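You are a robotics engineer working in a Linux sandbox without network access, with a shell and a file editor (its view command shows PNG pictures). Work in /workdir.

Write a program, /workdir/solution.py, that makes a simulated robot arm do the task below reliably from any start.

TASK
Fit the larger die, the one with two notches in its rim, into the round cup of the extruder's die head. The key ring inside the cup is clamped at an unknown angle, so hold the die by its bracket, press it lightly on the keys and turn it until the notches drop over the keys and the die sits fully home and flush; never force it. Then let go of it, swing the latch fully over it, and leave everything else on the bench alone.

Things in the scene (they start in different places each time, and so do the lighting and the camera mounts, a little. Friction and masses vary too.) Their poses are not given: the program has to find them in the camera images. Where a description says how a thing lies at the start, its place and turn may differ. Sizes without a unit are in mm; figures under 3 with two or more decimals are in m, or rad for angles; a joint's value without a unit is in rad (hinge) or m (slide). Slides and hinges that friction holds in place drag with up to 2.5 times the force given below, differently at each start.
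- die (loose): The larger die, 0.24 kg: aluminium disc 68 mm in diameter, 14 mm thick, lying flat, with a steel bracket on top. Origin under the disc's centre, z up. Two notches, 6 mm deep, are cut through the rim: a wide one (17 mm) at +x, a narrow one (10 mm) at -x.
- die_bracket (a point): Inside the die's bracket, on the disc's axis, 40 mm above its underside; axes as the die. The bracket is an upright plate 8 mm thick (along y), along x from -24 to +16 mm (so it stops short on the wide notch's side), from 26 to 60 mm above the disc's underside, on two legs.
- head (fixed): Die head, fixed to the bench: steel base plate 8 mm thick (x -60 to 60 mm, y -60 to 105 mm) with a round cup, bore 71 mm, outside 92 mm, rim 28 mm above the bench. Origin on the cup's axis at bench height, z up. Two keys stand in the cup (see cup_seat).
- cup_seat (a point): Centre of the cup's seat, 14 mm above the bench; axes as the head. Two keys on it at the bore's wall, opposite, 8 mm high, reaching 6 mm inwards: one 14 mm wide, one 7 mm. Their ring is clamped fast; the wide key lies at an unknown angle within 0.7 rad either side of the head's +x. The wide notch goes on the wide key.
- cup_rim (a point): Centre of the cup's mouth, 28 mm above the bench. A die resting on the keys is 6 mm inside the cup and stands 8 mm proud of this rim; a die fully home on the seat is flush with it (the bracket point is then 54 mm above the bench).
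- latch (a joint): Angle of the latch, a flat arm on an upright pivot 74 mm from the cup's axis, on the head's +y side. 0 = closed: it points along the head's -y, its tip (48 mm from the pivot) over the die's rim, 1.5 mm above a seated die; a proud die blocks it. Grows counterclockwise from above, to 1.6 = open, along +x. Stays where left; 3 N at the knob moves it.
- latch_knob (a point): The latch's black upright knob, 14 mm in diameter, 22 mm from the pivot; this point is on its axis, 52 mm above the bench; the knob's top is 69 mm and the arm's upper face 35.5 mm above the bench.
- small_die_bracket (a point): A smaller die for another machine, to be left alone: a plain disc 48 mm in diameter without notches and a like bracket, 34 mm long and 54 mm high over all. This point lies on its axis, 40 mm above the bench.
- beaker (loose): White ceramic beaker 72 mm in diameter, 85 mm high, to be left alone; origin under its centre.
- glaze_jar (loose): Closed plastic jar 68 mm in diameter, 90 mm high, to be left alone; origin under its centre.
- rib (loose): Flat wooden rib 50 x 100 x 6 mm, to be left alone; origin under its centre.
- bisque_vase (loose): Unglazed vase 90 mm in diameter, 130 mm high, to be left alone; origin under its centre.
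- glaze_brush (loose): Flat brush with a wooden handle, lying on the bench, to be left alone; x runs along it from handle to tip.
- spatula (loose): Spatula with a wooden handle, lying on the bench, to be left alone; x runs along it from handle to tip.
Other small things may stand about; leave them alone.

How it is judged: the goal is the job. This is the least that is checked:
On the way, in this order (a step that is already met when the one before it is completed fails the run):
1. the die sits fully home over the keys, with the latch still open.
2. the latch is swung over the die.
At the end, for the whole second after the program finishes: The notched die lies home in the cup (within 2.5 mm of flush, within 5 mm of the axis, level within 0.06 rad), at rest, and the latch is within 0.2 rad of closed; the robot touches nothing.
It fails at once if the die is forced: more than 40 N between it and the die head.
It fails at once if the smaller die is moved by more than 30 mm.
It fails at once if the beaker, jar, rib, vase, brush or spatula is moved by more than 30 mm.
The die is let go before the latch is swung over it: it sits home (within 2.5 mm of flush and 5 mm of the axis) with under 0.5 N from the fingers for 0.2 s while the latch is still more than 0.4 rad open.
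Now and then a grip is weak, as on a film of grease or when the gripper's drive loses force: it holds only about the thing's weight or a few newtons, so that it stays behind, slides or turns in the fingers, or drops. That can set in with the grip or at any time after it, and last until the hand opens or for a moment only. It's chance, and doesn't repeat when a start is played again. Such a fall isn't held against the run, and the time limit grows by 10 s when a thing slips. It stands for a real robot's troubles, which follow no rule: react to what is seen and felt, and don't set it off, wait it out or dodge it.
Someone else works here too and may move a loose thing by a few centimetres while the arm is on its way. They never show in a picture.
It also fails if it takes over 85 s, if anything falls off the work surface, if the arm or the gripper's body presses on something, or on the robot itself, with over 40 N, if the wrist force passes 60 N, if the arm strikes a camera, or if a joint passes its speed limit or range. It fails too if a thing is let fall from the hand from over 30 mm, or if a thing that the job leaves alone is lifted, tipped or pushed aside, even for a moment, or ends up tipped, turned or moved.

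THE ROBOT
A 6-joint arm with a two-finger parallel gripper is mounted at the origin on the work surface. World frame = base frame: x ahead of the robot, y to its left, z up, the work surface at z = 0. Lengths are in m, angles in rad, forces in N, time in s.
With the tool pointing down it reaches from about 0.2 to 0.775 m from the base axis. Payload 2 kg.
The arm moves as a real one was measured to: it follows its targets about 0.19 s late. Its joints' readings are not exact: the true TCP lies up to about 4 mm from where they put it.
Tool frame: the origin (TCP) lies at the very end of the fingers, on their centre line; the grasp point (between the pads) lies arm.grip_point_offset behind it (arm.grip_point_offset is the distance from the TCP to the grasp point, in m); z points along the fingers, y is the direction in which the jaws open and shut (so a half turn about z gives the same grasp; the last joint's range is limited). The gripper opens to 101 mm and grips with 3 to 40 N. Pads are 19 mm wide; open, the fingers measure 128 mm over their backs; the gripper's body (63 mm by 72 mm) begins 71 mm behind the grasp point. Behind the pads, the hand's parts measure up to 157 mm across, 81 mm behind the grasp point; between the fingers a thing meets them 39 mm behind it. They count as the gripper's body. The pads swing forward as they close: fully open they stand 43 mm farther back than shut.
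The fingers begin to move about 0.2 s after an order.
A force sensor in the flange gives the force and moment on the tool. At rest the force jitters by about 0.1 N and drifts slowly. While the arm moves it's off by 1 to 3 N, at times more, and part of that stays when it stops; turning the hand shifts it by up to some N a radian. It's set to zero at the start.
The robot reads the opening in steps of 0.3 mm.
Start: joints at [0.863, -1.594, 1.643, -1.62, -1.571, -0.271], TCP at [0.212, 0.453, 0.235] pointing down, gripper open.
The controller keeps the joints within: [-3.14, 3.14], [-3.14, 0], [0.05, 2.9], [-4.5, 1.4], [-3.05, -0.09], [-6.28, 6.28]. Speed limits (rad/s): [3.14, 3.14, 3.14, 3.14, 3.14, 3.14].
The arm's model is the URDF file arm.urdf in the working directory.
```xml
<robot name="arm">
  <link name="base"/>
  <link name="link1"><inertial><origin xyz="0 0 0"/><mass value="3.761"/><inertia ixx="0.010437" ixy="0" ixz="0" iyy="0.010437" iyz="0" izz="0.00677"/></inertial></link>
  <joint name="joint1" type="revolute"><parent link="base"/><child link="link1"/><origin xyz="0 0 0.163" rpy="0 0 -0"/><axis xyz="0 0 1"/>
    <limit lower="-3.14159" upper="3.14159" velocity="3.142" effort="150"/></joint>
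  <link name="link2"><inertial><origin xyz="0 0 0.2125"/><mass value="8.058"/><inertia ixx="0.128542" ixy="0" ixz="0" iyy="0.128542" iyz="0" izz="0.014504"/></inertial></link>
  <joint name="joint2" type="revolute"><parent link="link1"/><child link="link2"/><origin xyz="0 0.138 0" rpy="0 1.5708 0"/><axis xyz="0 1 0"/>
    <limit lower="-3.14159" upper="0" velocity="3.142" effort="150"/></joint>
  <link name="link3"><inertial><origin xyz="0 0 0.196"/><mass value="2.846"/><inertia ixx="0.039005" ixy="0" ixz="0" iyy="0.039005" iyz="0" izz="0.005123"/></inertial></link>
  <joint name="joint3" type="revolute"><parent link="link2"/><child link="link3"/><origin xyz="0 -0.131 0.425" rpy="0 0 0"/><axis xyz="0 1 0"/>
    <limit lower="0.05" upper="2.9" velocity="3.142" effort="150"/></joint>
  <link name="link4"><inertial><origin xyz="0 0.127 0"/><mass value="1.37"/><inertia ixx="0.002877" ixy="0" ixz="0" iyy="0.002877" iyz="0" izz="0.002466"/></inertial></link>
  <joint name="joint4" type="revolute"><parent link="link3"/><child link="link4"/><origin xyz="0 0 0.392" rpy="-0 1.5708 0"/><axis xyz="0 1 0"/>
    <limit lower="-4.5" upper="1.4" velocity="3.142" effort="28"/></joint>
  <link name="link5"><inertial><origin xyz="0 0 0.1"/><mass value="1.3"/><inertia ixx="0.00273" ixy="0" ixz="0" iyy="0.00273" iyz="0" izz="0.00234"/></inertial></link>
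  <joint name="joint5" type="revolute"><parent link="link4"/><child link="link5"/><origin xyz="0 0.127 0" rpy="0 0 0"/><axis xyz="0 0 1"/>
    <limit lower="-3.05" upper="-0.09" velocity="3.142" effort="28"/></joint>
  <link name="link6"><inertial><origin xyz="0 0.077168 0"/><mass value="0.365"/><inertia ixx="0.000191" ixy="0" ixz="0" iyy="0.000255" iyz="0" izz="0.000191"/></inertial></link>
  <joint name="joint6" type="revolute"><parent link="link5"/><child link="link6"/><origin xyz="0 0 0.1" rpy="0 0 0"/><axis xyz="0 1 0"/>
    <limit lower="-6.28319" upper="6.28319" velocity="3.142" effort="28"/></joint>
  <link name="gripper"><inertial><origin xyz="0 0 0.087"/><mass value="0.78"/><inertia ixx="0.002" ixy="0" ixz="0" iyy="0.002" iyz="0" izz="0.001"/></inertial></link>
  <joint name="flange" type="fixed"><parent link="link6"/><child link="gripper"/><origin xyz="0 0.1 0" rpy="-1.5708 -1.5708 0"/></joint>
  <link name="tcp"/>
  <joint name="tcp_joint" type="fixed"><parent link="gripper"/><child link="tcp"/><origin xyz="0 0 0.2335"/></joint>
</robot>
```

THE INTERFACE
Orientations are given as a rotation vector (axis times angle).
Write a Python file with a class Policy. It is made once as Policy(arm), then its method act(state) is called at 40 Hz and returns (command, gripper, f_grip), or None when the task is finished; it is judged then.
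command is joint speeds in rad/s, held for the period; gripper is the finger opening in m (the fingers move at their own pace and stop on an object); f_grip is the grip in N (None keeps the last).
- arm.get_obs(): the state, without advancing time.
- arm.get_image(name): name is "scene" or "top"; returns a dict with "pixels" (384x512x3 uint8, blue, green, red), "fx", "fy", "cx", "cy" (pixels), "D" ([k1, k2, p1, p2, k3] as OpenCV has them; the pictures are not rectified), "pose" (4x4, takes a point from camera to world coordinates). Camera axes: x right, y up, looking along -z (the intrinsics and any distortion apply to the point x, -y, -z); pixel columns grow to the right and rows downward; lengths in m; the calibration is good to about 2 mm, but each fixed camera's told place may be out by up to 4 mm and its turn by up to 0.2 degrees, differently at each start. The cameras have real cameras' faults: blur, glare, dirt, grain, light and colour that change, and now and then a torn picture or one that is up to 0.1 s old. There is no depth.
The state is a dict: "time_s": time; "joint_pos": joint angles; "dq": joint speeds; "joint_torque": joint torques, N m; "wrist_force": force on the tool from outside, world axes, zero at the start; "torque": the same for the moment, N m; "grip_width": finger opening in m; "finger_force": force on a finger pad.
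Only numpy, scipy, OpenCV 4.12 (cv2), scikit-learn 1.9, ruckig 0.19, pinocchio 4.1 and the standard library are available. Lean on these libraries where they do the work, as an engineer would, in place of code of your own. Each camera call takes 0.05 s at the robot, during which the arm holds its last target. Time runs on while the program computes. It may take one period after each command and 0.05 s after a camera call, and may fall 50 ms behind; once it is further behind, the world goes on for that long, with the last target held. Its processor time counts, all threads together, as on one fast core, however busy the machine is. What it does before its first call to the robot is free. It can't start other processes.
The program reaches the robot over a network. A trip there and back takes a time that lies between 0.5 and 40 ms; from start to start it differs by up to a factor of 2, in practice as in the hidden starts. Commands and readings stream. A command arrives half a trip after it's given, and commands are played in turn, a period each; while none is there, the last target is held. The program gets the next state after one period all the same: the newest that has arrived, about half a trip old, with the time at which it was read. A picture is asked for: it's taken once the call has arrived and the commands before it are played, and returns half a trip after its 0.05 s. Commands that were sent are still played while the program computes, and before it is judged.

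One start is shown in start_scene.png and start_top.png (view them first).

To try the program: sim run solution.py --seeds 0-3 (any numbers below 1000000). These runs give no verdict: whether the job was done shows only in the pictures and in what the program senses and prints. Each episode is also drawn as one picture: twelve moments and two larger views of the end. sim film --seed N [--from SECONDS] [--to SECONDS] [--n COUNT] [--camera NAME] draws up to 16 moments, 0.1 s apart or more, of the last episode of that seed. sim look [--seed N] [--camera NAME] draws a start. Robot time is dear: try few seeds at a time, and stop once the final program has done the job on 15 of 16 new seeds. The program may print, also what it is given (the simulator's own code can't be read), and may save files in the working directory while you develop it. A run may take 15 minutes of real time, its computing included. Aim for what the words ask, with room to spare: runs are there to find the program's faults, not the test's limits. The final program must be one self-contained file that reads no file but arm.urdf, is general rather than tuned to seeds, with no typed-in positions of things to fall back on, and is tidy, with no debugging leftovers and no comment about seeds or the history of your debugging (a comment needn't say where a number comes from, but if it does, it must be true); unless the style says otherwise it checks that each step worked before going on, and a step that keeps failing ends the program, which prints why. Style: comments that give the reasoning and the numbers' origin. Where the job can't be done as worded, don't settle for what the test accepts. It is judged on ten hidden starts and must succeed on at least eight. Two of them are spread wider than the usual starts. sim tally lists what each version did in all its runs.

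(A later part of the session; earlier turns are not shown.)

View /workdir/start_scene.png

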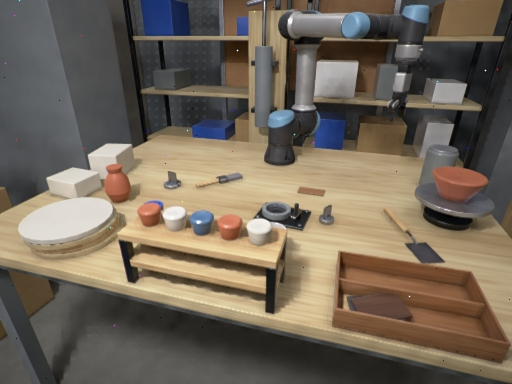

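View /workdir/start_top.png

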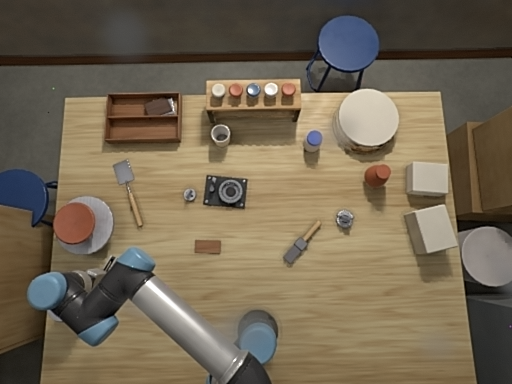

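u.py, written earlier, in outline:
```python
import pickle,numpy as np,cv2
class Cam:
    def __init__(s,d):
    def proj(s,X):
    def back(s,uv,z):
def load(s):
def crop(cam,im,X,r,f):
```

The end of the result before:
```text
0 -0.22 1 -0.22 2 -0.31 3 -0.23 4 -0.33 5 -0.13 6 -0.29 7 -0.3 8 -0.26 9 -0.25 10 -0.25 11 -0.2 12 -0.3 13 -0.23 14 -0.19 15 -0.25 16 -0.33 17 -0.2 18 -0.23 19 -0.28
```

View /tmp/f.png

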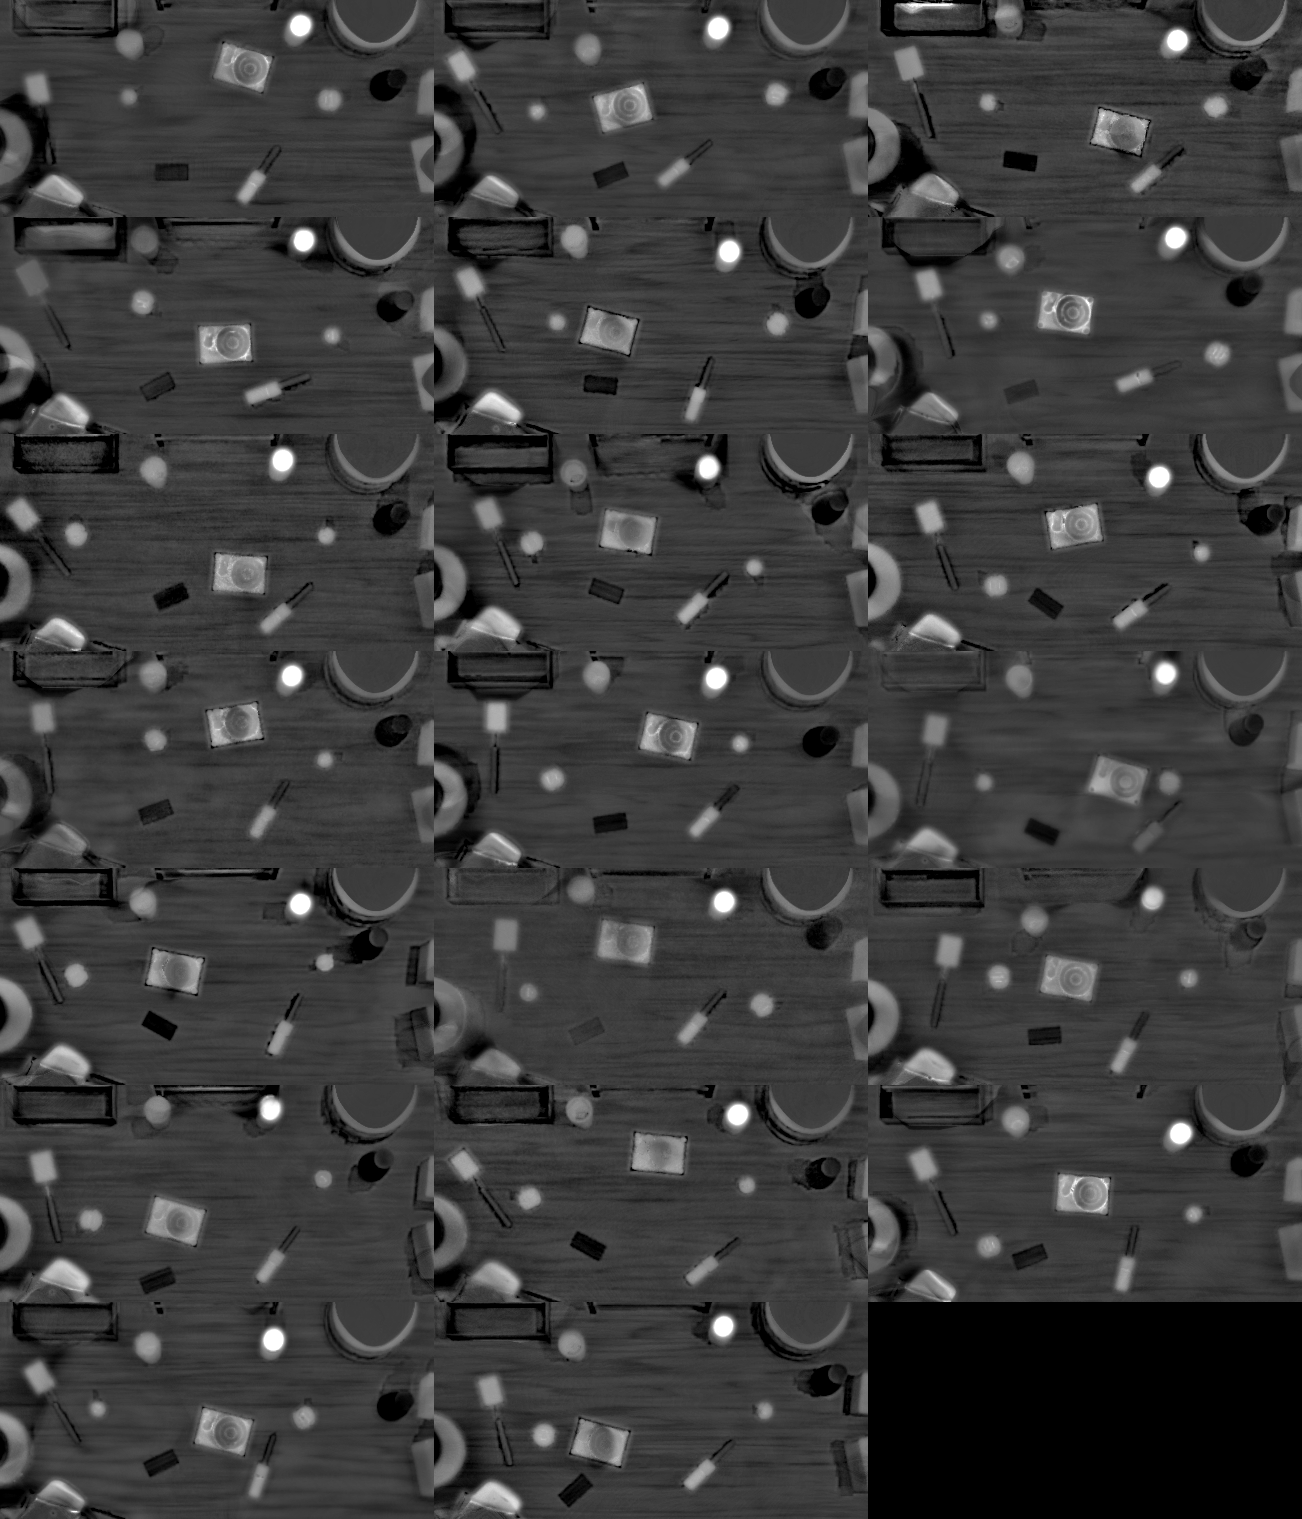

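```bash
cd /workdir; cat > v.py <<'E'
import numpy as np, cv2
from scipy.optimize import minimize
def ring(r,z,x=0,y=0,n=24,a0=0,a1=2*np.pi):
    a=np.linspace(a0,a1,n);return np.c_[x+r*np.cos(a),y+r*np.sin(a),np.full(n,z)]
def quad(x0,x1,y0,y1,z): return np.array([[x0,y0,z],[x1,y0,z],[x1,y1,z],[x0,y1,z]],float)
def rotz(a): c,s=np.cos(a),np.sin(a);return np.array([[c,-s,0],[s,c,0],[0,0,1]])
def outline(z):
    w,n=np.arcsin(8.5/34),np.arcsin(5/34)
    return np.vstack([ring(34,z,n=14,a0=w,a1=np.pi-n),[[-28,5,z],[-28,-5,z]],ring(34,z,n=14,a0=np.pi+n,a1=2*np.pi-w),[[28,-8.5,z],[28,8.5,z]]])
def hull(x0,x1,y0,y1,z0,z1): return np.vstack([quad(x0,x1,y0,y1,z0),quad(x0,x1,y0,y1,z1)])
def die_model(sx=13,s0=13,s1=18):
    return [(1,outline(z),0) for z in (0,3.5,7,10.5)]+[(2,outline(14),0),(3,quad(-sx,sx,s0,s1,14),0),(3,quad(-sx,sx,-s1,-s0,14),0),
      (4,hull(-24,-16,-4,4,14,26),1),(4,hull(8,16,-4,4,14,26),1),(4,hull(-24,16,-4,4,26,60),1),(5,quad(-24,16,-4,4,60),0)]
class View:
    S=4
    def __init__(s,cam,im,X,r,sig=(.6,1.2),wc=3):
        s.cam=cam;u=np.round(cam.proj(np.array(X))).astype(int);s.o=u-r;s.n=n=2*r+1
        p=cv2.getRectSubPix(im,(n,n),(float(u[0]),float(u[1]))).astype('f4')
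        s.p=p
        l=p.mean(2);s.Y=[l.reshape(-1,1),wc*np.stack([p[...,0]-.5*(p[...,1]+p[...,2]),.5*(p[...,2]-p[...,1])],-1).reshape(-1,2)]
        g=np.arange(n*s.S)//s.S;s.idx=(g[:,None]*n+g[None]).ravel()
        yy,xx=np.mgrid[-1:1:n*1j,-1:1:n*1j];s.g=np.c_[xx.ravel(),yy.ravel()];s.sig=sig
        s.w=np.ones((n*n,1))
    def cover(s,model,pose):
        lab=np.zeros((s.n*s.S,)*2,'u1');P=np.vstack([m[1] for m in model])*1e-3@rotz(pose[2]).T+[pose[0],pose[1],0]
        uv=np.round((((s.cam.proj(P)-s.o)+.5)*s.S-.5)*16).astype('i4');k=0
        for l,p,h in model:
            q=uv[k:k+len(p)];k+=len(p)
            cv2.fillPoly(lab,[cv2.convexHull(q) if h else q],l,cv2.LINE_8,4)
        L=max(m[0] for m in model)+1
        return (np.bincount(s.idx*L+lab.ravel(),minlength=s.n**2*L).reshape(s.n,s.n,L)/s.S**2).astype('f4')
    def cost(s,model,pose,full=False):
        C=s.cover(model,pose);c=0;out=[]
        for Y,sg in zip(s.Y,s.sig):
            B=cv2.GaussianBlur(C,(0,0),sg).reshape(s.n**2,-1);A=np.c_[B,B[:,:1]*s.g]
            Aw=A*s.w
            co=np.linalg.solve(Aw.T@A+1e-3*np.eye(A.shape[1]),Aw.T@Y);c+=(s.w*(Y-A@co)**2).sum();out.append((co,A@co))
        return (c,out) if full else c
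def nm(f,x0,step,n=120):
    x0=np.array(x0,float);step=np.array(step)
    r=minimize(lambda z:f(x0+z*step),np.zeros(len(x0)),method='Nelder-Mead',options=dict(initial_simplex=np.vstack([np.zeros(len(x0)),np.eye(len(x0))]),maxfev=n,xatol=.05,fatol=1e9))
    return x0+r.x*step,r.fun
E
cat > t2.py <<'E'
from u import *;from v import *;import time
M=die_model();o=[];res={};avg=[]
for s in range(20):
    d=load(s);c,im=d['top'];X=lab(DIE,s,c,.02);t=time.time()
    V=View(c,im,X,15)
    p,_=nm(lambda p:V.cost(M[:4]+[(1,)+M[4][1:]],[p[0],p[1],0]),X[:2],[.003,.003],40)
    A=np.arange(36)*np.pi/18;cs=[V.cost(M,[*p,a]) for a in A];a=A[np.argmin(cs)]
    R=[nm(lambda p:V.cost(M,p),[*p,a+k*np.pi],[.002,.002,.1]) for k in (0,1)];R.sort(key=lambda r:r[1])
    p=R[0][0];W=View(*d['scene'],[p[0],p[1],.025],20)
    Q=[]
    for r in R:
        q,_=nm(lambda q:W.cost(M,[*q,r[0][2]]),r[0][:2],[.004,.004],50)
        Q.append(nm(lambda q:W.cost(M,q),[*q,r[0][2]],[.002,.002,.1],80))
    print(s,p.round(3),'top %.3f'%np.log(R[1][1]/R[0][1]),'scene %.3f'%np.log(Q[1][1]/Q[0][1]),(Q[0][0]-p).round(3),(Q[1][0]-R[1][0]).round(3),'%.2f'%(time.time()-t))
    res[s]=p
    up=lambda a:cv2.resize(np.clip(a,0,255).astype('u1'),(150,150),interpolation=cv2.INTER_CUBIC)
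    o.append(np.vstack([up(V.Y[0].reshape(V.n,-1)),up(V.cost(M,p,1)[1][0][1].reshape(V.n,-1)),up(W.Y[0].reshape(W.n,-1)),up(W.cost(M,Q[0][0],1)[1][0][1].reshape(W.n,-1))]))
    g=np.arange(-50,50,.2)*1e-3;G=np.stack(np.broadcast_arrays(g[None],g[:,None],.014),-1)@rotz(p[2]).T+[p[0],p[1],0]
    uv=c.proj(G).astype('f4');r=cv2.remap(im,uv[...,0],uv[...,1],cv2.INTER_CUBIC).astype('f4');avg.append(r/r.mean()*120)
cv2.imwrite('/tmp/f.png',np.vstack([np.hstack(o[:10]),np.hstack(o[10:])]));cv2.imwrite('/tmp/a.png',np.mean(avg,0))
E
OMP_NUM_THREADS=1 python t2.py
```

View /tmp/f.png

View /tmp/a.png

```text
0 [ 0.552 -0.338 -0.062] top 0.026 scene 0.007 [-0.01  -0.007  0.239] [-0.009 -0.004  0.375] 0.26
1 [ 0.569 -0.376  1.282] top 0.070 scene 0.058 [ 0.016 -0.002 -0.076] [ 0.015 -0.005 -0.002] 0.23
2 [ 0.533 -0.397  0.229] top 0.007 scene 0.289 [0.049 0.053 0.408] [0.03  0.038 0.   ] 0.25
3 [0.595 0.223 1.135] top 0.091 scene 0.009 [0.009 0.001 0.   ] [ 0.008 -0.002  0.059] 0.20
4 [ 0.533 -0.38   4.301] top 0.050 scene 0.004 [ 0.004 -0.    -0.104] [ 0.004  0.001 -0.1  ] 0.20
5 [ 0.44  -0.398  2.532] top 0.094 scene 0.180 [ 0.003 -0.005  0.045] [ 0.006 -0.006 -0.012] 0.22
6 [0.551 0.424 1.829] top 0.053 scene 0.095 [0.005 0.002 0.096] [ 0.005 -0.     0.012] 0.21
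7 [0.524 0.359 3.636] top 0.042 scene 0.251 [0.001 0.003 0.016] [0.001 0.004 0.007] 0.21
8 [0.396 0.273 3.034] top 0.042 scene -0.002 [ 0.013 -0.002  0.096] [ 0.013 -0.    -0.041] 0.25
9 [0.585 0.184 2.155] top 0.054 scene -0.044 [ 0.051  0.003 -0.229] [ 0.045  0.001 -0.484] 0.23
10 [0.469 0.296 0.512] top 0.034 scene 0.048 [ 0.006  0.003 -0.195] [ 0.005  0.002 -0.268] 0.25
11 [ 0.456 -0.251  7.847] top 0.005 scene 0.058 [ 0.004 -0.002  0.065] [ 0.004 -0.004 -0.01 ] 0.22
12 [0.53  0.424 2.095] top 0.077 scene 0.188 [ 0.009 -0.002  0.059] [ 0.01  -0.004  0.066] 0.23
13 [ 0.44  -0.333  2.377] top 0.056 scene 0.042 [-0.002 -0.     0.02 ] [-0.001 -0.    -0.008] 0.20
14 [0.524 0.259 4.817] top 0.150 scene 0.322 [ 0.006 -0.002 -0.109] [ 0.005  0.001 -0.001] 0.21
15 [ 0.446  0.379 -0.074] top 0.092 scene 0.036 [ 0.007 -0.001 -0.03 ] [ 0.006 -0.001 -0.1  ] 0.23
16 [0.511 0.368 3.664] top 0.011 scene 0.141 [ 0.012  0.006 -0.087] [ 0.013  0.006 -0.131] 0.22
17 [0.368 0.288 3.563] top 0.078 scene -0.043 [ 0.012 -0.008  0.079] [ 0.013 -0.006  0.154] 0.24
18 [ 0.506 -0.263  0.572] top 0.066 scene 0.003 [ 0.043  0.009 -0.08 ] [0.045 0.009 0.002] 0.24
19 [0.452 0.322 4.571] top 0.106 scene 0.186 [-0.003 -0.002  0.042] [-0.003 -0.001  0.1  ] 0.22
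[ WARN:0@8.078] global loadsave.cpp:1063 imwrite_ Unsupported depth image for selected encoder is fallbacked to CV_8U.
```

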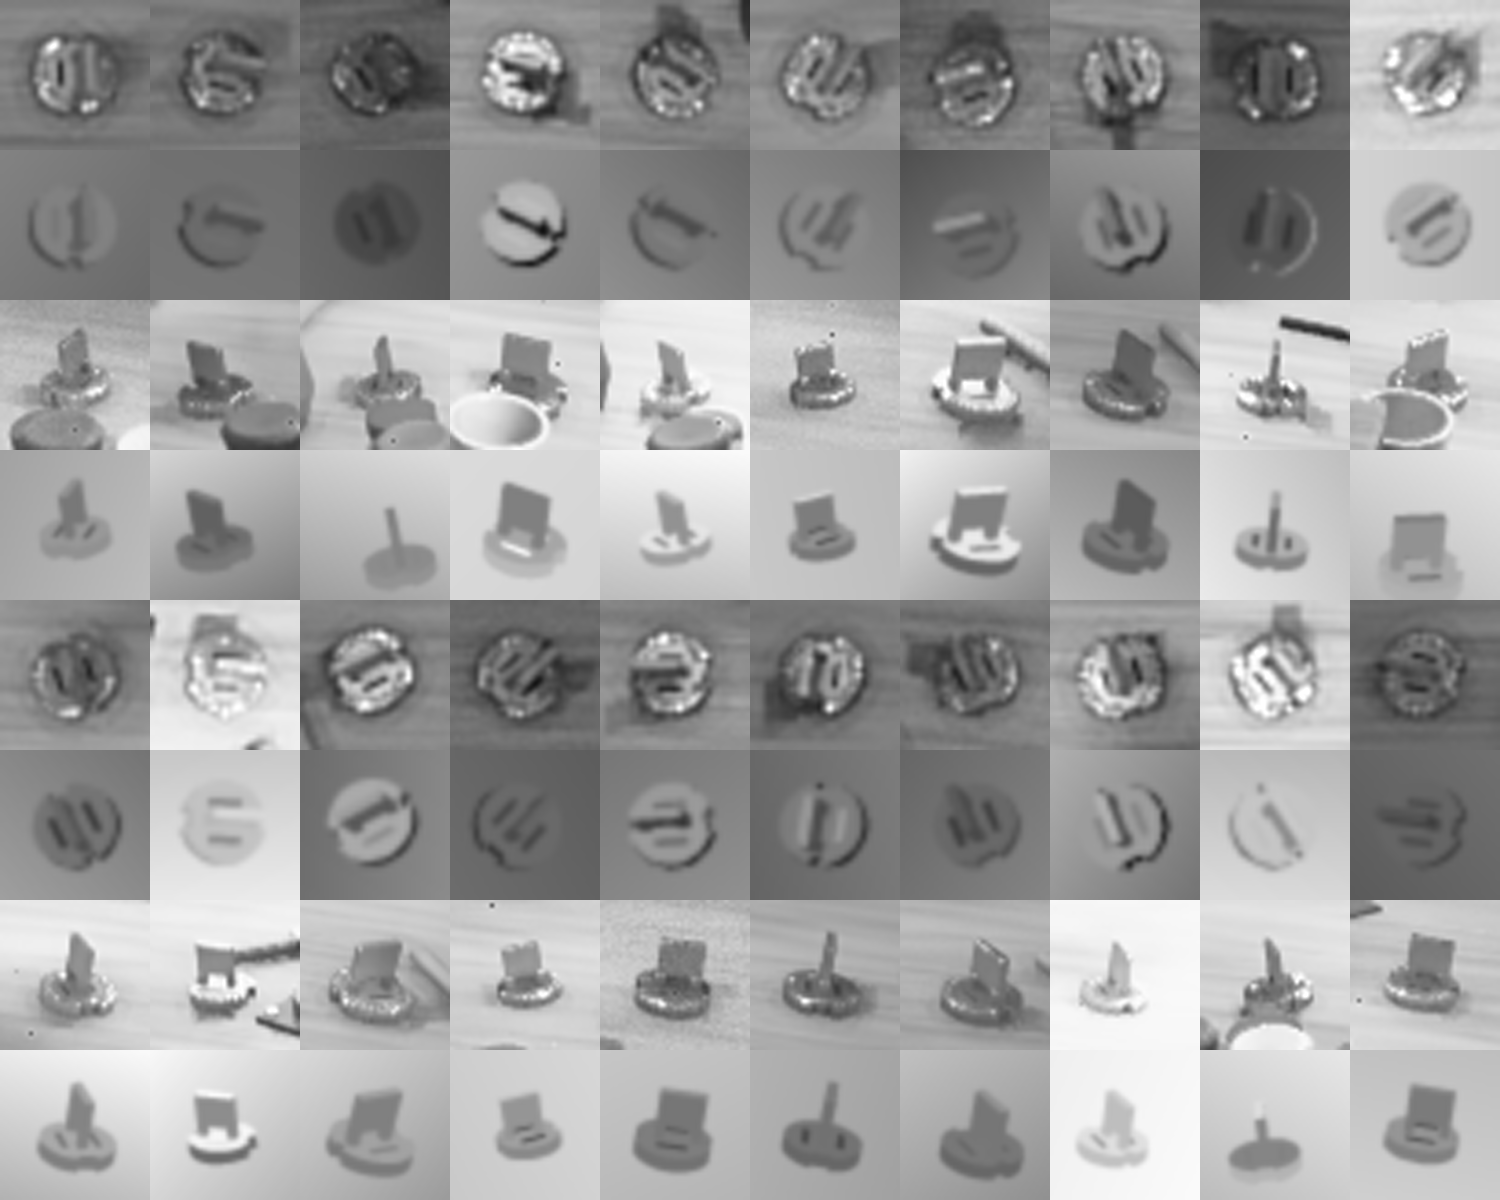

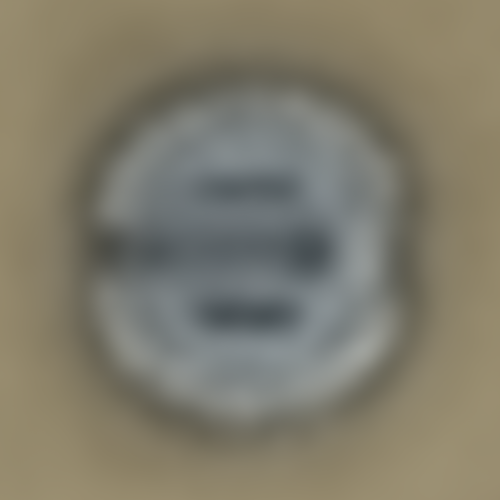

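```bash
cd /workdir; cat > t3.py <<'E'
from u import *;from v import *;import time
def dm(sx=11,sy=13,sw=2.5,ri=27,ro=37):
    b=[(6,ring(ro,3),0),(6,ring(ro,14),0)]+[(1,outline(z),0) for z in (0,3.5,7,10.5)]+[(2,outline(14),0),(7,ring(ri,14),0),(3,quad(-sx,sx,sy-sw,sy+sw,14),0),(3,quad(-sx,sx,-sy-sw,-sy+sw,14),0),
      (4,hull(-24,-16,-4,4,14,26),1),(4,hull(8,16,-4,4,14,26),1),(4,hull(-24,16,-4,4,26,60),1),(5,quad(-24,16,-4,4,60),0)]
    return b
Ds=[load(s) for s in range(20)]
def run(M,sig=(.6,1.2),wc=3,pr=0):
    T=[];P=[];Mg=[]
    for s,d in enumerate(Ds):
        c,im=d['top'];X=lab(DIE,s,c,.02);V=View(c,im,X,14,sig,wc)
        p,_=nm(lambda p:V.cost([(1,ring(34,0),0),(1,ring(34,14),0)],[p[0],p[1],0]),X[:2],[.003,.003],40)
        A=np.arange(36)*np.pi/18;cs=[V.cost(M,[*p,a]) for a in A];a=A[np.argmin(cs)]
        R=[nm(lambda p:V.cost(M,p),[*p,a+k*np.pi],[.002,.002,.1]) for k in (0,1)];R.sort(key=lambda r:r[1])
        T.append(np.log(R[0][1]));P.append(R[0][0]);Mg.append(np.log(R[1][1]/R[0][1]))
    print('%.3f'%np.mean(T),np.round(np.array(P)[:,2]%6.283,2).tolist(),'\n     ',np.round(Mg,2).tolist())
for kw in [{},dict(sy=12),dict(sy=14),dict(sx=9),dict(sx=13),dict(sw=1.5),dict(ri=24),dict(ri=30),dict(ro=39)]:
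    print(kw);run(dm(**kw))
for sig in [(.3,1.2),(.45,1.2),(.45,.8),(.45,1.6)]:
    print(sig);run(dm(),sig)
E
OMP_NUM_THREADS=1 python t3.py &
cat > t4.py <<'E'
from u import *;from v import *;import time
M=[(1,hull(-60,60,-60,105,0,8),1),(2,np.vstack([ring(46,8),ring(46,28)]),1),(3,ring(46,28),0),(4,ring(35.5,28),0),(5,ring(30,14),0),(6,ring(18,14),0)]
avg=[]
for s in range(20):
    c,im=load(s)['top'];X=lab(HEAD,s,c,.028);V=View(c,im,X+[0,.02,0],32)
    A=np.arange(-6,7)*.1;a=A[np.argmin([V.cost(M,[*X[:2],a]) for a in A])]
    p,_=nm(lambda p:V.cost(M,p),[*X[:2],a],[.003,.003,.05]);print(s,p.round(4))
    o=[]
    for z in (.008,.014,.0355):
      g=np.arange(-70,115,.4)*1e-3;G=np.stack(np.broadcast_arrays(g[None,:350],g[:,None],z),-1)@rotz(p[2]).T+[p[0],p[1],0]
      uv=c.proj(G).astype('f4');r=cv2.remap(im,uv[...,0],uv[...,1],cv2.INTER_CUBIC).astype('f4');o.append(r/r.mean()*100)
    avg.append(np.hstack(o))
cv2.imwrite('/tmp/a.png',np.clip(np.mean(avg,0),0,255).astype('u1'))
L=[np.clip(a[280:,800:1050]*1.3,0,255).astype('u1') for a in avg]
cv2.imwrite('/tmp/b.png',np.vstack([np.hstack(L[i*5:i*5+5]) for i in range(4)]))
E
OMP_NUM_THREADS=1 python t4.py > t4.log; wait; cat t4.log
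```

View /tmp/a.png

View /tmp/b.png

```text
{}
12.528 [6.23, 1.23, 4.21, 1.28, 4.35, 2.58, 1.67, 3.72, 3.17, 5.04, 0.55, 5.06, 2.08, 2.32, 4.87, 6.22, 4.11, 3.5, 0.7, 4.58] 
      [0.08, 0.07, 0.02, 0.16, 0.09, 0.08, 0.07, 0.05, 0.01, 0.04, 0.04, 0.0, 0.3, 0.06, 0.14, 0.17, 0.0, 0.14, 0.1, 0.04]
{'sy': 12}
12.520 [6.23, 1.21, 4.21, 1.24, 4.23, 2.59, 1.67, 3.7, 0.44, 5.04, 0.56, 5.11, 2.07, 2.29, 4.81, 6.21, 4.18, 3.55, 0.68, 1.59] 
      [0.09, 0.1, 0.03, 0.18, 0.1, 0.06, 0.07, 0.08, 0.02, 0.04, 0.05, 0.01, 0.28, 0.08, 0.14, 0.18, 0.0, 0.16, 0.1, 0.02]
{'sy': 14}
12.545 [6.16, 1.23, 4.21, 1.14, 4.31, 2.61, 1.58, 3.7, 3.17, 5.04, 0.59, 1.56, 2.06, 2.29, 4.87, 6.23, 0.87, 3.55, 0.66, 4.63] 
      [0.08, 0.06, 0.03, 0.11, 0.08, 0.07, 0.07, 0.05, 0.02, 0.05, 0.04, 0.02, 0.3, 0.06, 0.12, 0.17, 0.0, 0.11, 0.11, 0.0]
{'sx': 9}
12.528 [6.21, 1.23, 4.21, 1.25, 4.19, 2.56, 1.94, 3.67, 3.17, 5.04, 0.5, 5.09, 2.07, 2.28, 4.83, 6.22, 0.88, 3.51, 0.73, 1.55] 
      [0.08, 0.07, 0.02, 0.16, 0.09, 0.05, 0.07, 0.03, 0.01, 0.04, 0.04, 0.01, 0.29, 0.07, 0.16, 0.17, 0.0, 0.12, 0.08, 0.0]
{'sx': 13}
12.535 [6.16, 1.23, 4.21, 1.19, 4.19, 2.58, 1.59, 3.74, 3.17, 5.05, 0.54, 5.08, 2.07, 2.28, 4.88, 6.23, 4.02, 3.5, 0.69, 4.55] 
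      [0.07, 0.09, 0.02, 0.16, 0.1, 0.06, 0.08, 0.04, 0.0, 0.04, 0.06, 0.02, 0.29, 0.07, 0.11, 0.18, 0.0, 0.13, 0.1, 0.0]
{'sw': 1.5}
12.528 [6.24, 1.26, 4.21, 1.27, 4.22, 2.56, 1.67, 3.65, 3.17, 5.05, 0.58, 5.08, 2.06, 2.29, 4.84, 6.24, 0.88, 3.55, 0.69, 4.53] 
      [0.07, 0.07, 0.02, 0.15, 0.1, 0.06, 0.07, 0.04, 0.01, 0.04, 0.04, 0.0, 0.3, 0.04, 0.12, 0.16, 0.0, 0.13, 0.08, 0.02]
{'ri': 24}
12.521 [6.2, 1.25, 4.19, 1.27, 4.24, 2.59, 1.59, 3.75, 3.06, 5.14, 0.56, 5.03, 2.06, 2.23, 4.79, 6.18, 4.02, 3.54, 0.68, 1.55] 
      [0.09, 0.1, 0.02, 0.11, 0.12, 0.06, 0.07, 0.03, 0.03, 0.03, 0.05, 0.0, 0.31, 0.05, 0.16, 0.2, 0.0, 0.14, 0.14, 0.0]
{'ri': 30}
12.553 [6.24, 1.21, 4.24, 1.14, 4.29, 2.62, 1.93, 3.7, 3.17, 5.21, 0.53, 5.06, 2.07, 2.34, 4.82, 6.21, 0.85, 3.54, 0.68, 4.56] 
      [0.09, 0.1, 0.03, 0.16, 0.1, 0.06, 0.08, 0.04, 0.0, 0.02, 0.05, 0.01, 0.25, 0.05, 0.14, 0.16, 0.01, 0.1, 0.05, 0.02]
{'ro': 39}
12.509 [6.2, 1.24, 1.97, 1.26, 4.23, 2.61, 1.57, 3.66, 3.19, 2.12, 0.51, 4.93, 2.08, 2.29, 4.77, 6.26, 0.9, 3.54, 0.67, 4.65] 
      [0.09, 0.09, 0.01, 0.16, 0.11, 0.07, 0.07, 0.04, 0.01, 0.04, 0.06, 0.03, 0.26, 0.06, 0.16, 0.19, 0.01, 0.12, 0.07, 0.02]
(0.3, 1.2)
12.577 [6.23, 1.27, 4.56, 1.27, 4.25, 2.58, 1.88, 3.73, 0.06, 2.1, 0.42, 1.53, 2.08, 2.32, 4.77, 6.22, 0.64, 3.53, 0.69, 4.59] 
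      [0.1, 0.09, 0.01, 0.14, 0.1, 0.08, 0.08, 0.07, 0.0, 0.02, 0.05, 0.04, 0.28, 0.08, 0.1, 0.17, 0.01, 0.1, 0.11, 0.05]
(0.45, 1.2)
12.552 [6.23, 1.3, 4.55, 1.27, 4.25, 2.58, 1.87, 3.72, 0.1, 5.1, 0.48, 1.59, 2.06, 2.3, 4.83, 6.26, 4.11, 3.52, 0.72, 4.59] 
      [0.11, 0.1, 0.01, 0.13, 0.1, 0.09, 0.09, 0.05, 0.0, 0.02, 0.05, 0.03, 0.3, 0.1, 0.11, 0.18, 0.0, 0.13, 0.09, 0.03]
(0.45, 0.8)
12.617 [6.18, 1.21, 4.54, 1.25, 4.2, 2.61, 1.87, 3.72, 0.06, 2.08, 0.41, 4.85, 2.08, 2.3, 4.84, 6.22, 4.16, 3.54, 0.64, 4.55] 
      [0.1, 0.07, 0.01, 0.14, 0.1, 0.06, 0.09, 0.04, 0.01, 0.0, 0.07, 0.01, 0.28, 0.07, 0.09, 0.18, 0.0, 0.11, 0.11, 0.0]
(0.45, 1.6)
12.509 [6.21, 1.3, 4.46, 1.22, 4.32, 2.6, 1.87, 3.72, 0.06, 2.19, 0.52, 1.58, 2.06, 2.3, 4.8, 6.25, 3.75, 3.54, 0.66, 4.59] 
      [0.09, 0.12, 0.02, 0.14, 0.08, 0.1, 0.08, 0.07, 0.0, 0.01, 0.02, 0.04, 0.3, 0.1, 0.14, 0.18, 0.0, 0.12, 0.11, 0.06]
0 [ 0.645  -0.0998 -0.2958]
1 [0.5355 0.063  0.2659]
2 [ 0.4512 -0.1267 -0.2387]
3 [ 0.4728 -0.047   0.0517]
4 [ 0.5048  0.1056 -0.2591]
5 [ 0.5633  0.0364 -0.1266]
6 [ 0.4318 -0.0902 -0.072 ]
7 [ 0.5539  0.0469 -0.1665]
8 [0.5802 0.011  0.1625]
9 [ 0.6364 -0.0756  0.1576]
10 [ 0.5935 -0.0742 -0.2157]
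11 [ 0.4579 -0.1217 -0.2963]
12 [ 0.5374  0.1058 -0.1928]
13 [ 0.6287  0.0541 -0.1429]
14 [ 0.517   0.0271 -0.1818]
15 [ 0.4374  0.1041 -0.2679]
16 [ 0.6462 -0.0458 -0.0892]
17 [ 0.5234 -0.016  -0.0858]
18 [ 0.4579 -0.0408 -0.2408]
19 [ 0.4246  0.1328 -0.2578]
```

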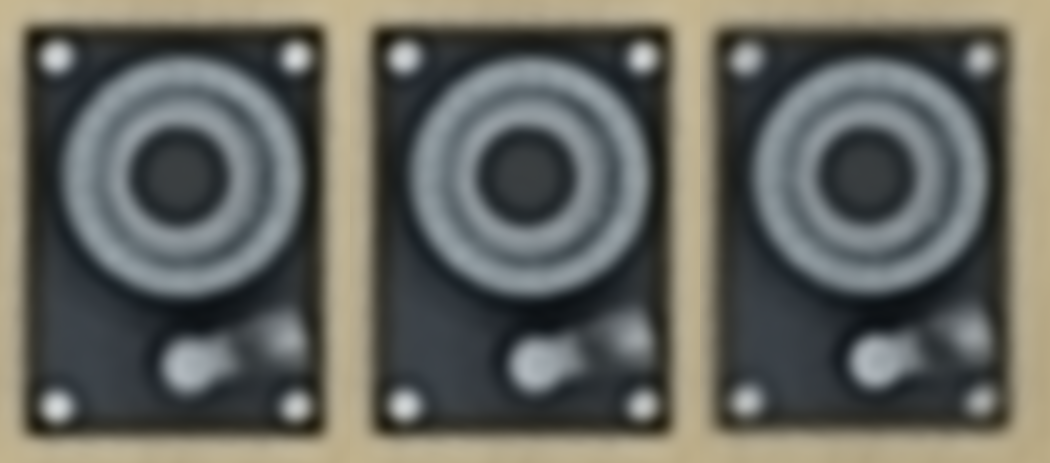

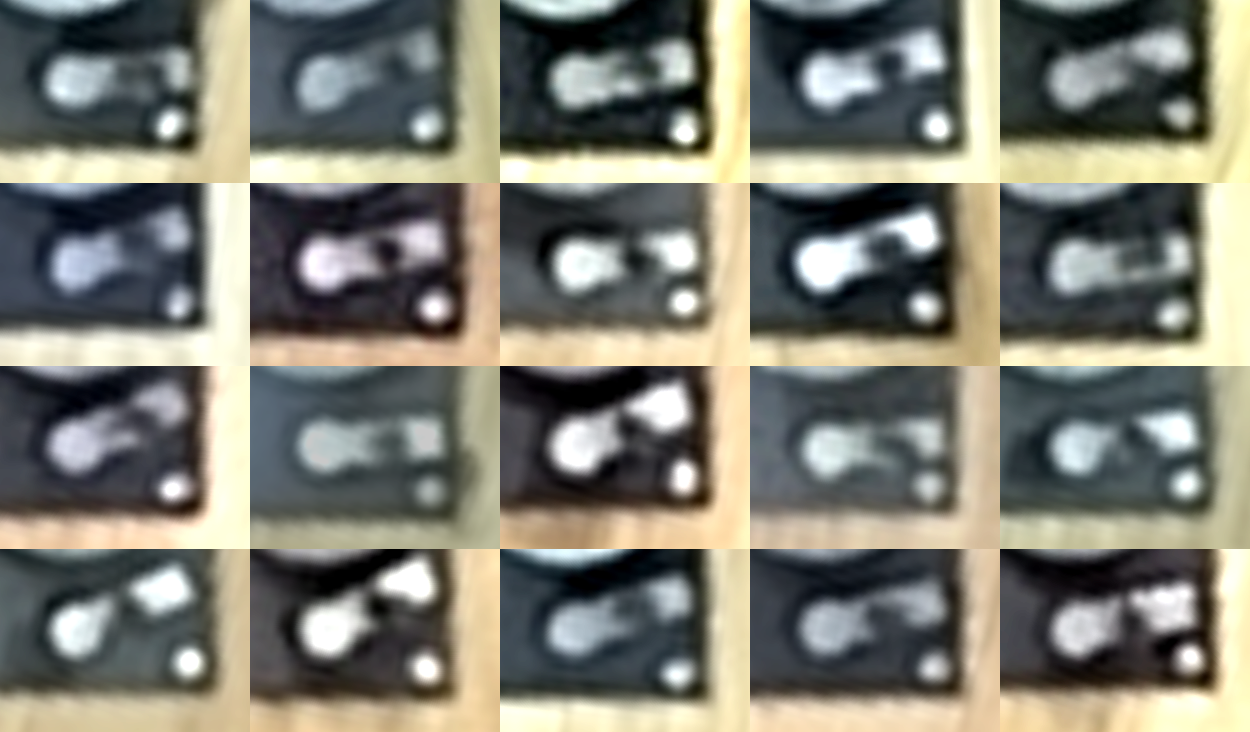

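```bash
cd /workdir; cat > t5.py <<'E'
from u import *;from v import *;import time,sys
from multiprocessing import Pool
def dm(sx=11,sy=12.5,sw=2.5,ri=25,rim=1):
    b=[(1,outline(z),0) for z in (0,3.5,7,10.5)]+[(6 if rim else 2,outline(14),0),(2,ring(ri,14),0),(3,quad(-sx,sx,sy-sw,sy+sw,14),0),(3,quad(-sx,sx,-sy-sw,-sy+sw,14),0),
      (4,hull(-24,-16,-4,4,14,26),1),(4,hull(8,16,-4,4,14,26),1),(4,hull(-24,16,-4,4,26,60),1),(5,quad(-24,16,-4,4,60),0)]
    return b
class V2(View):
    def __init__(s,cam,im,X,r,sig=(.6,1.3),sh=0,k=.3,sc=(.1,.03),lam=2.):
        View.__init__(s,cam,im,X,r,sig,1);m=np.median(s.Y[0]);s.Y=[s.Y[0]/m/sc[0],s.Y[1]/m/sc[1]];s.sh=sh;s.k=k;s.lam=lam
    def cost(s,model,pose,full=False):
        C=s.cover(model,pose);c=0;L=C.shape[2]
        for i,(Y,sg) in enumerate(zip(s.Y,s.sig)):
            B=cv2.GaussianBlur(C,(0,0),sg)
            if i==0 and s.sh: B=B+s.sh*(B-cv2.GaussianBlur(B,(0,0),1.3))
            B=B.reshape(s.n**2,-1);A=np.c_[B,B[:,:1]*s.g]
            P=np.zeros((L+2,L+2))
            if L>3:
                for j in range(1,L):
                    if j!=2: P[j,j]=1;P[j,2]=-1
                P*=np.sqrt(s.lam*(1 if i==0 else 3));P[3,3]=30;P[3,2]=-30*(s.k if i==0 else 1)
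            PP=P.T@P+1e-4*np.eye(L+2);w=np.ones((len(A),1))
            for it in range(3):
                Aw=A*w;co=np.linalg.solve(Aw.T@A+PP,Aw.T@Y);r2=((Y-A@co)**2).sum(1,keepdims=True);w=1/(1+r2)
            c+=np.log1p(r2).sum()+((P@co)**2).sum()
        return c
GT=np.array([-.06,1.25,.42,1.22,4.25,2.58,1.85,3.68,3.1,2.25,.45,1.58,2.08,2.32,4.8,6.22,3.6,3.54,.66,4.58])
def one(a):
    s,M,kw=a;d=load(s)
    c,im=d['top'];X=lab(DIE,s,c,.02);V=V2(c,im,X,14,**kw)
    p,_=nm(lambda p:V.cost([(1,ring(34,0),0),(1,ring(34,14),0)],[p[0],p[1],0]),X[:2],[.003,.003],40)
    A=np.arange(36)*np.pi/18;cs=np.array([V.cost(M,[*p,a]) for a in A]);a=A[np.argmin(cs)]
    R=[nm(lambda p:V.cost(M,p),[*p,a+k*np.pi],[.002,.002,.1]) for k in (0,1)];R.sort(key=lambda r:r[1])
    far=np.abs(np.sin(A-a))>.45
    return R[0][1],(R[0][0][2]-GT[s]+np.pi/2)%np.pi-np.pi/2,(R[1][1]-R[0][1])*np.sign(np.cos(R[0][0][2]-GT[s])),cs[far].min()-cs.min()
def run(M,**kw):
    r=np.array(pool.map(one,[(s,M,kw) for s in range(20)]))
    print(kw,'%.1f'%r[:,0].mean(),'\n  err',r[:,1].round(2).tolist(),'\n  flip',r[:,2].round().astype(int).tolist(),'\n  marg',r[:,3].round().astype(int).tolist())
if __name__=='__main__':
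  pool=Pool(4)
  run(dm());run(dm(rim=0));run(dm(),sh=1);run(dm(),sh=2);run(dm(),sh=1,k=.5);run(dm(),sh=1,k=.1);run(dm(),sh=1,sc=(.2,.03));run(dm(),sh=1,sc=(.1,.06));run(dm(),sh=1,lam=.3);run(dm(),sh=1,sig=(.6,1.8))
E
OMP_NUM_THREADS=1 OPENBLAS_NUM_THREADS=1 python t5.py
```

```text
{} 866.8 
  err [0.08, 0.12, -0.14, 0.25, -0.01, 0.01, 0.06, 0.18, 0.1, 0.22, -0.02, 0.18, 0.02, 0.04, -0.06, -0.05, 0.11, -0.08, 0.02, -0.01] 
  flip [34, 26, 16, 14, 39, 22, 29, 6, -17, -4, 13, -5, 21, 30, 1, 25, 19, -3, 24, 15] 
  marg [56, 57, 53, 41, 42, 77, 33, 33, 62, 38, 79, 30, 23, 40, 69, 40, 33, 60, 44, 37]
{} 879.6 
  err [0.08, 0.11, -0.14, 0.25, -0.01, 0.03, 0.06, 0.18, 0.05, 0.19, -0.01, 0.13, -0.02, 0.07, -0.06, 0.0, 0.12, -0.08, 0.02, -0.09] 
  flip [21, 18, 12, 12, 30, 24, 23, 10, -16, -6, 11, 1, 28, 24, 1, 21, 17, -1, 25, 19] 
  marg [60, 48, 51, 40, 46, 84, 37, 31, 76, 41, 80, 28, 33, 43, 73, 48, 36, 61, 41, 33]
{'sh': 1} 863.8 
  err [0.01, 0.05, -0.12, 0.16, -0.01, 0.04, -0.03, -0.02, 0.07, 0.19, -0.05, -0.18, -0.02, -0.02, -0.06, 0.0, 0.1, -0.08, 0.01, -0.1] 
  flip [39, 32, 15, 35, 52, 29, 31, 20, -11, -6, 15, 13, 48, 36, 15, 51, 10, -1, 42, 24] 
  marg [70, 81, 54, 54, 68, 101, 45, 64, 79, 53, 55, 38, 85, 64, 90, 74, 50, 71, 62, 42]
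{'sh': 2} 869.3 
  err [-0.01, 0.02, -0.23, 0.14, 0.0, 0.02, -0.1, 0.02, 0.15, 0.21, 0.04, -0.18, -0.01, -0.01, -0.01, -0.0, 0.0, -0.05, -0.04, -0.08] 
  flip [43, 27, 8, 47, 57, 29, 44, 34, -13, -4, 15, 14, 59, 45, 21, 52, 13, 2, 41, 29] 
  marg [83, 86, 47, 83, 57, 106, 46, 94, 95, 54, 50, 43, 114, 63, 90, 90, 52, 69, 78, 39]
{'sh': 1, 'k': 0.5} 850.5 
  err [0.01, 0.05, -0.1, 0.11, -0.01, -0.04, -0.02, -0.01, 0.08, 0.19, -0.08, 0.04, -0.01, -0.02, -0.06, 0.02, 0.18, -0.06, 0.01, -0.1] 
  flip [39, 30, 15, 39, 53, 42, 42, 25, -16, -5, 12, 2, 51, 38, 15, 40, 20, 4, 44, 27] 
  marg [80, 79, 58, 69, 71, 104, 48, 73, 80, 56, 54, 39, 86, 61, 95, 79, 53, 71, 69, 49]
{'sh': 1, 'k': 0.1} 876.0 
  err [0.04, 0.05, -0.21, 0.15, -0.01, 0.02, -0.02, -0.01, 0.11, 0.19, -0.12, -0.17, -0.0, -0.01, -0.01, 0.0, 0.09, -0.02, 0.05, -0.06] 
  flip [35, 31, 13, 31, 52, 24, 35, 23, -22, -6, 9, 14, 46, 43, 12, 51, 9, -1, 37, 28] 
  marg [66, 80, 45, 53, 66, 97, 45, 62, 82, 51, 55, 48, 86, 51, 78, 74, 52, 66, 61, 33]
{'sh': 1, 'sc': (0.2, 0.03)} 507.4 
  err [0.02, 0.12, -0.14, 0.12, -0.01, -0.03, 0.03, 0.09, 0.08, 0.17, -0.04, -0.15, -0.01, -0.01, -0.02, 0.04, 0.12, -0.05, 0.01, -0.08] 
  flip [30, 20, 17, 39, 41, 24, 35, 17, -16, -5, 11, 2, 34, 33, 15, 34, 11, 3, 37, 23] 
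  marg [65, 51, 46, 72, 64, 81, 41, 66, 75, 35, 70, 24, 77, 58, 74, 63, 45, 67, 61, 40]
{'sh': 1, 'sc': (0.1, 0.06)} 696.2 
  err [0.04, 0.03, -0.23, 0.15, -0.05, -0.03, -0.03, -0.01, 0.1, 0.22, -0.06, -0.08, -0.03, 0.04, 0.11, -0.0, 0.05, -0.05, 0.05, -0.07] 
  flip [27, 26, 4, 17, 48, 23, 24, 20, -9, 1, 14, 7, 43, 27, 1, 35, 19, 9, 27, 24] 
  marg [46, 60, 29, 24, 32, 55, 24, 52, 46, 37, 45, 15, 72, 37, 54, 55, 33, 41, 36, 22]
{'sh': 1, 'lam': 0.3} 811.0 
  err [0.03, 0.04, -0.12, 0.16, -0.0, -0.05, -0.09, 0.02, 0.14, 0.19, -0.08, 0.01, -0.01, -0.03, -0.02, -0.0, 0.11, -0.03, 0.02, -0.05] 
  flip [49, 52, 13, 70, 67, 43, 45, 50, -10, -3, 14, 6, 67, 49, 28, 55, 11, 19, 53, 39] 
  marg [75, 87, 51, 113, 57, 110, 49, 124, 83, 50, 62, 53, 147, 82, 112, 94, 57, 83, 85, 47]
{'sh': 1, 'sig': (0.6, 1.8)} 769.5 
  err [-0.01, 0.09, -0.2, 0.11, -0.01, -0.02, -0.02, 0.07, 0.15, 0.25, -0.06, -0.01, -0.01, -0.01, -0.06, 0.01, 0.1, -0.06, 0.01, -0.06] 
  flip [40, 25, 10, 28, 51, 24, 37, 23, -19, -2, 19, 12, 44, 34, 10, 43, 1, 5, 49, 32] 
  marg [89, 69, 68, 51, 82, 94, 51, 56, 101, 56, 96, 26, 85, 64, 104, 78, 67, 77, 66, 48]
```

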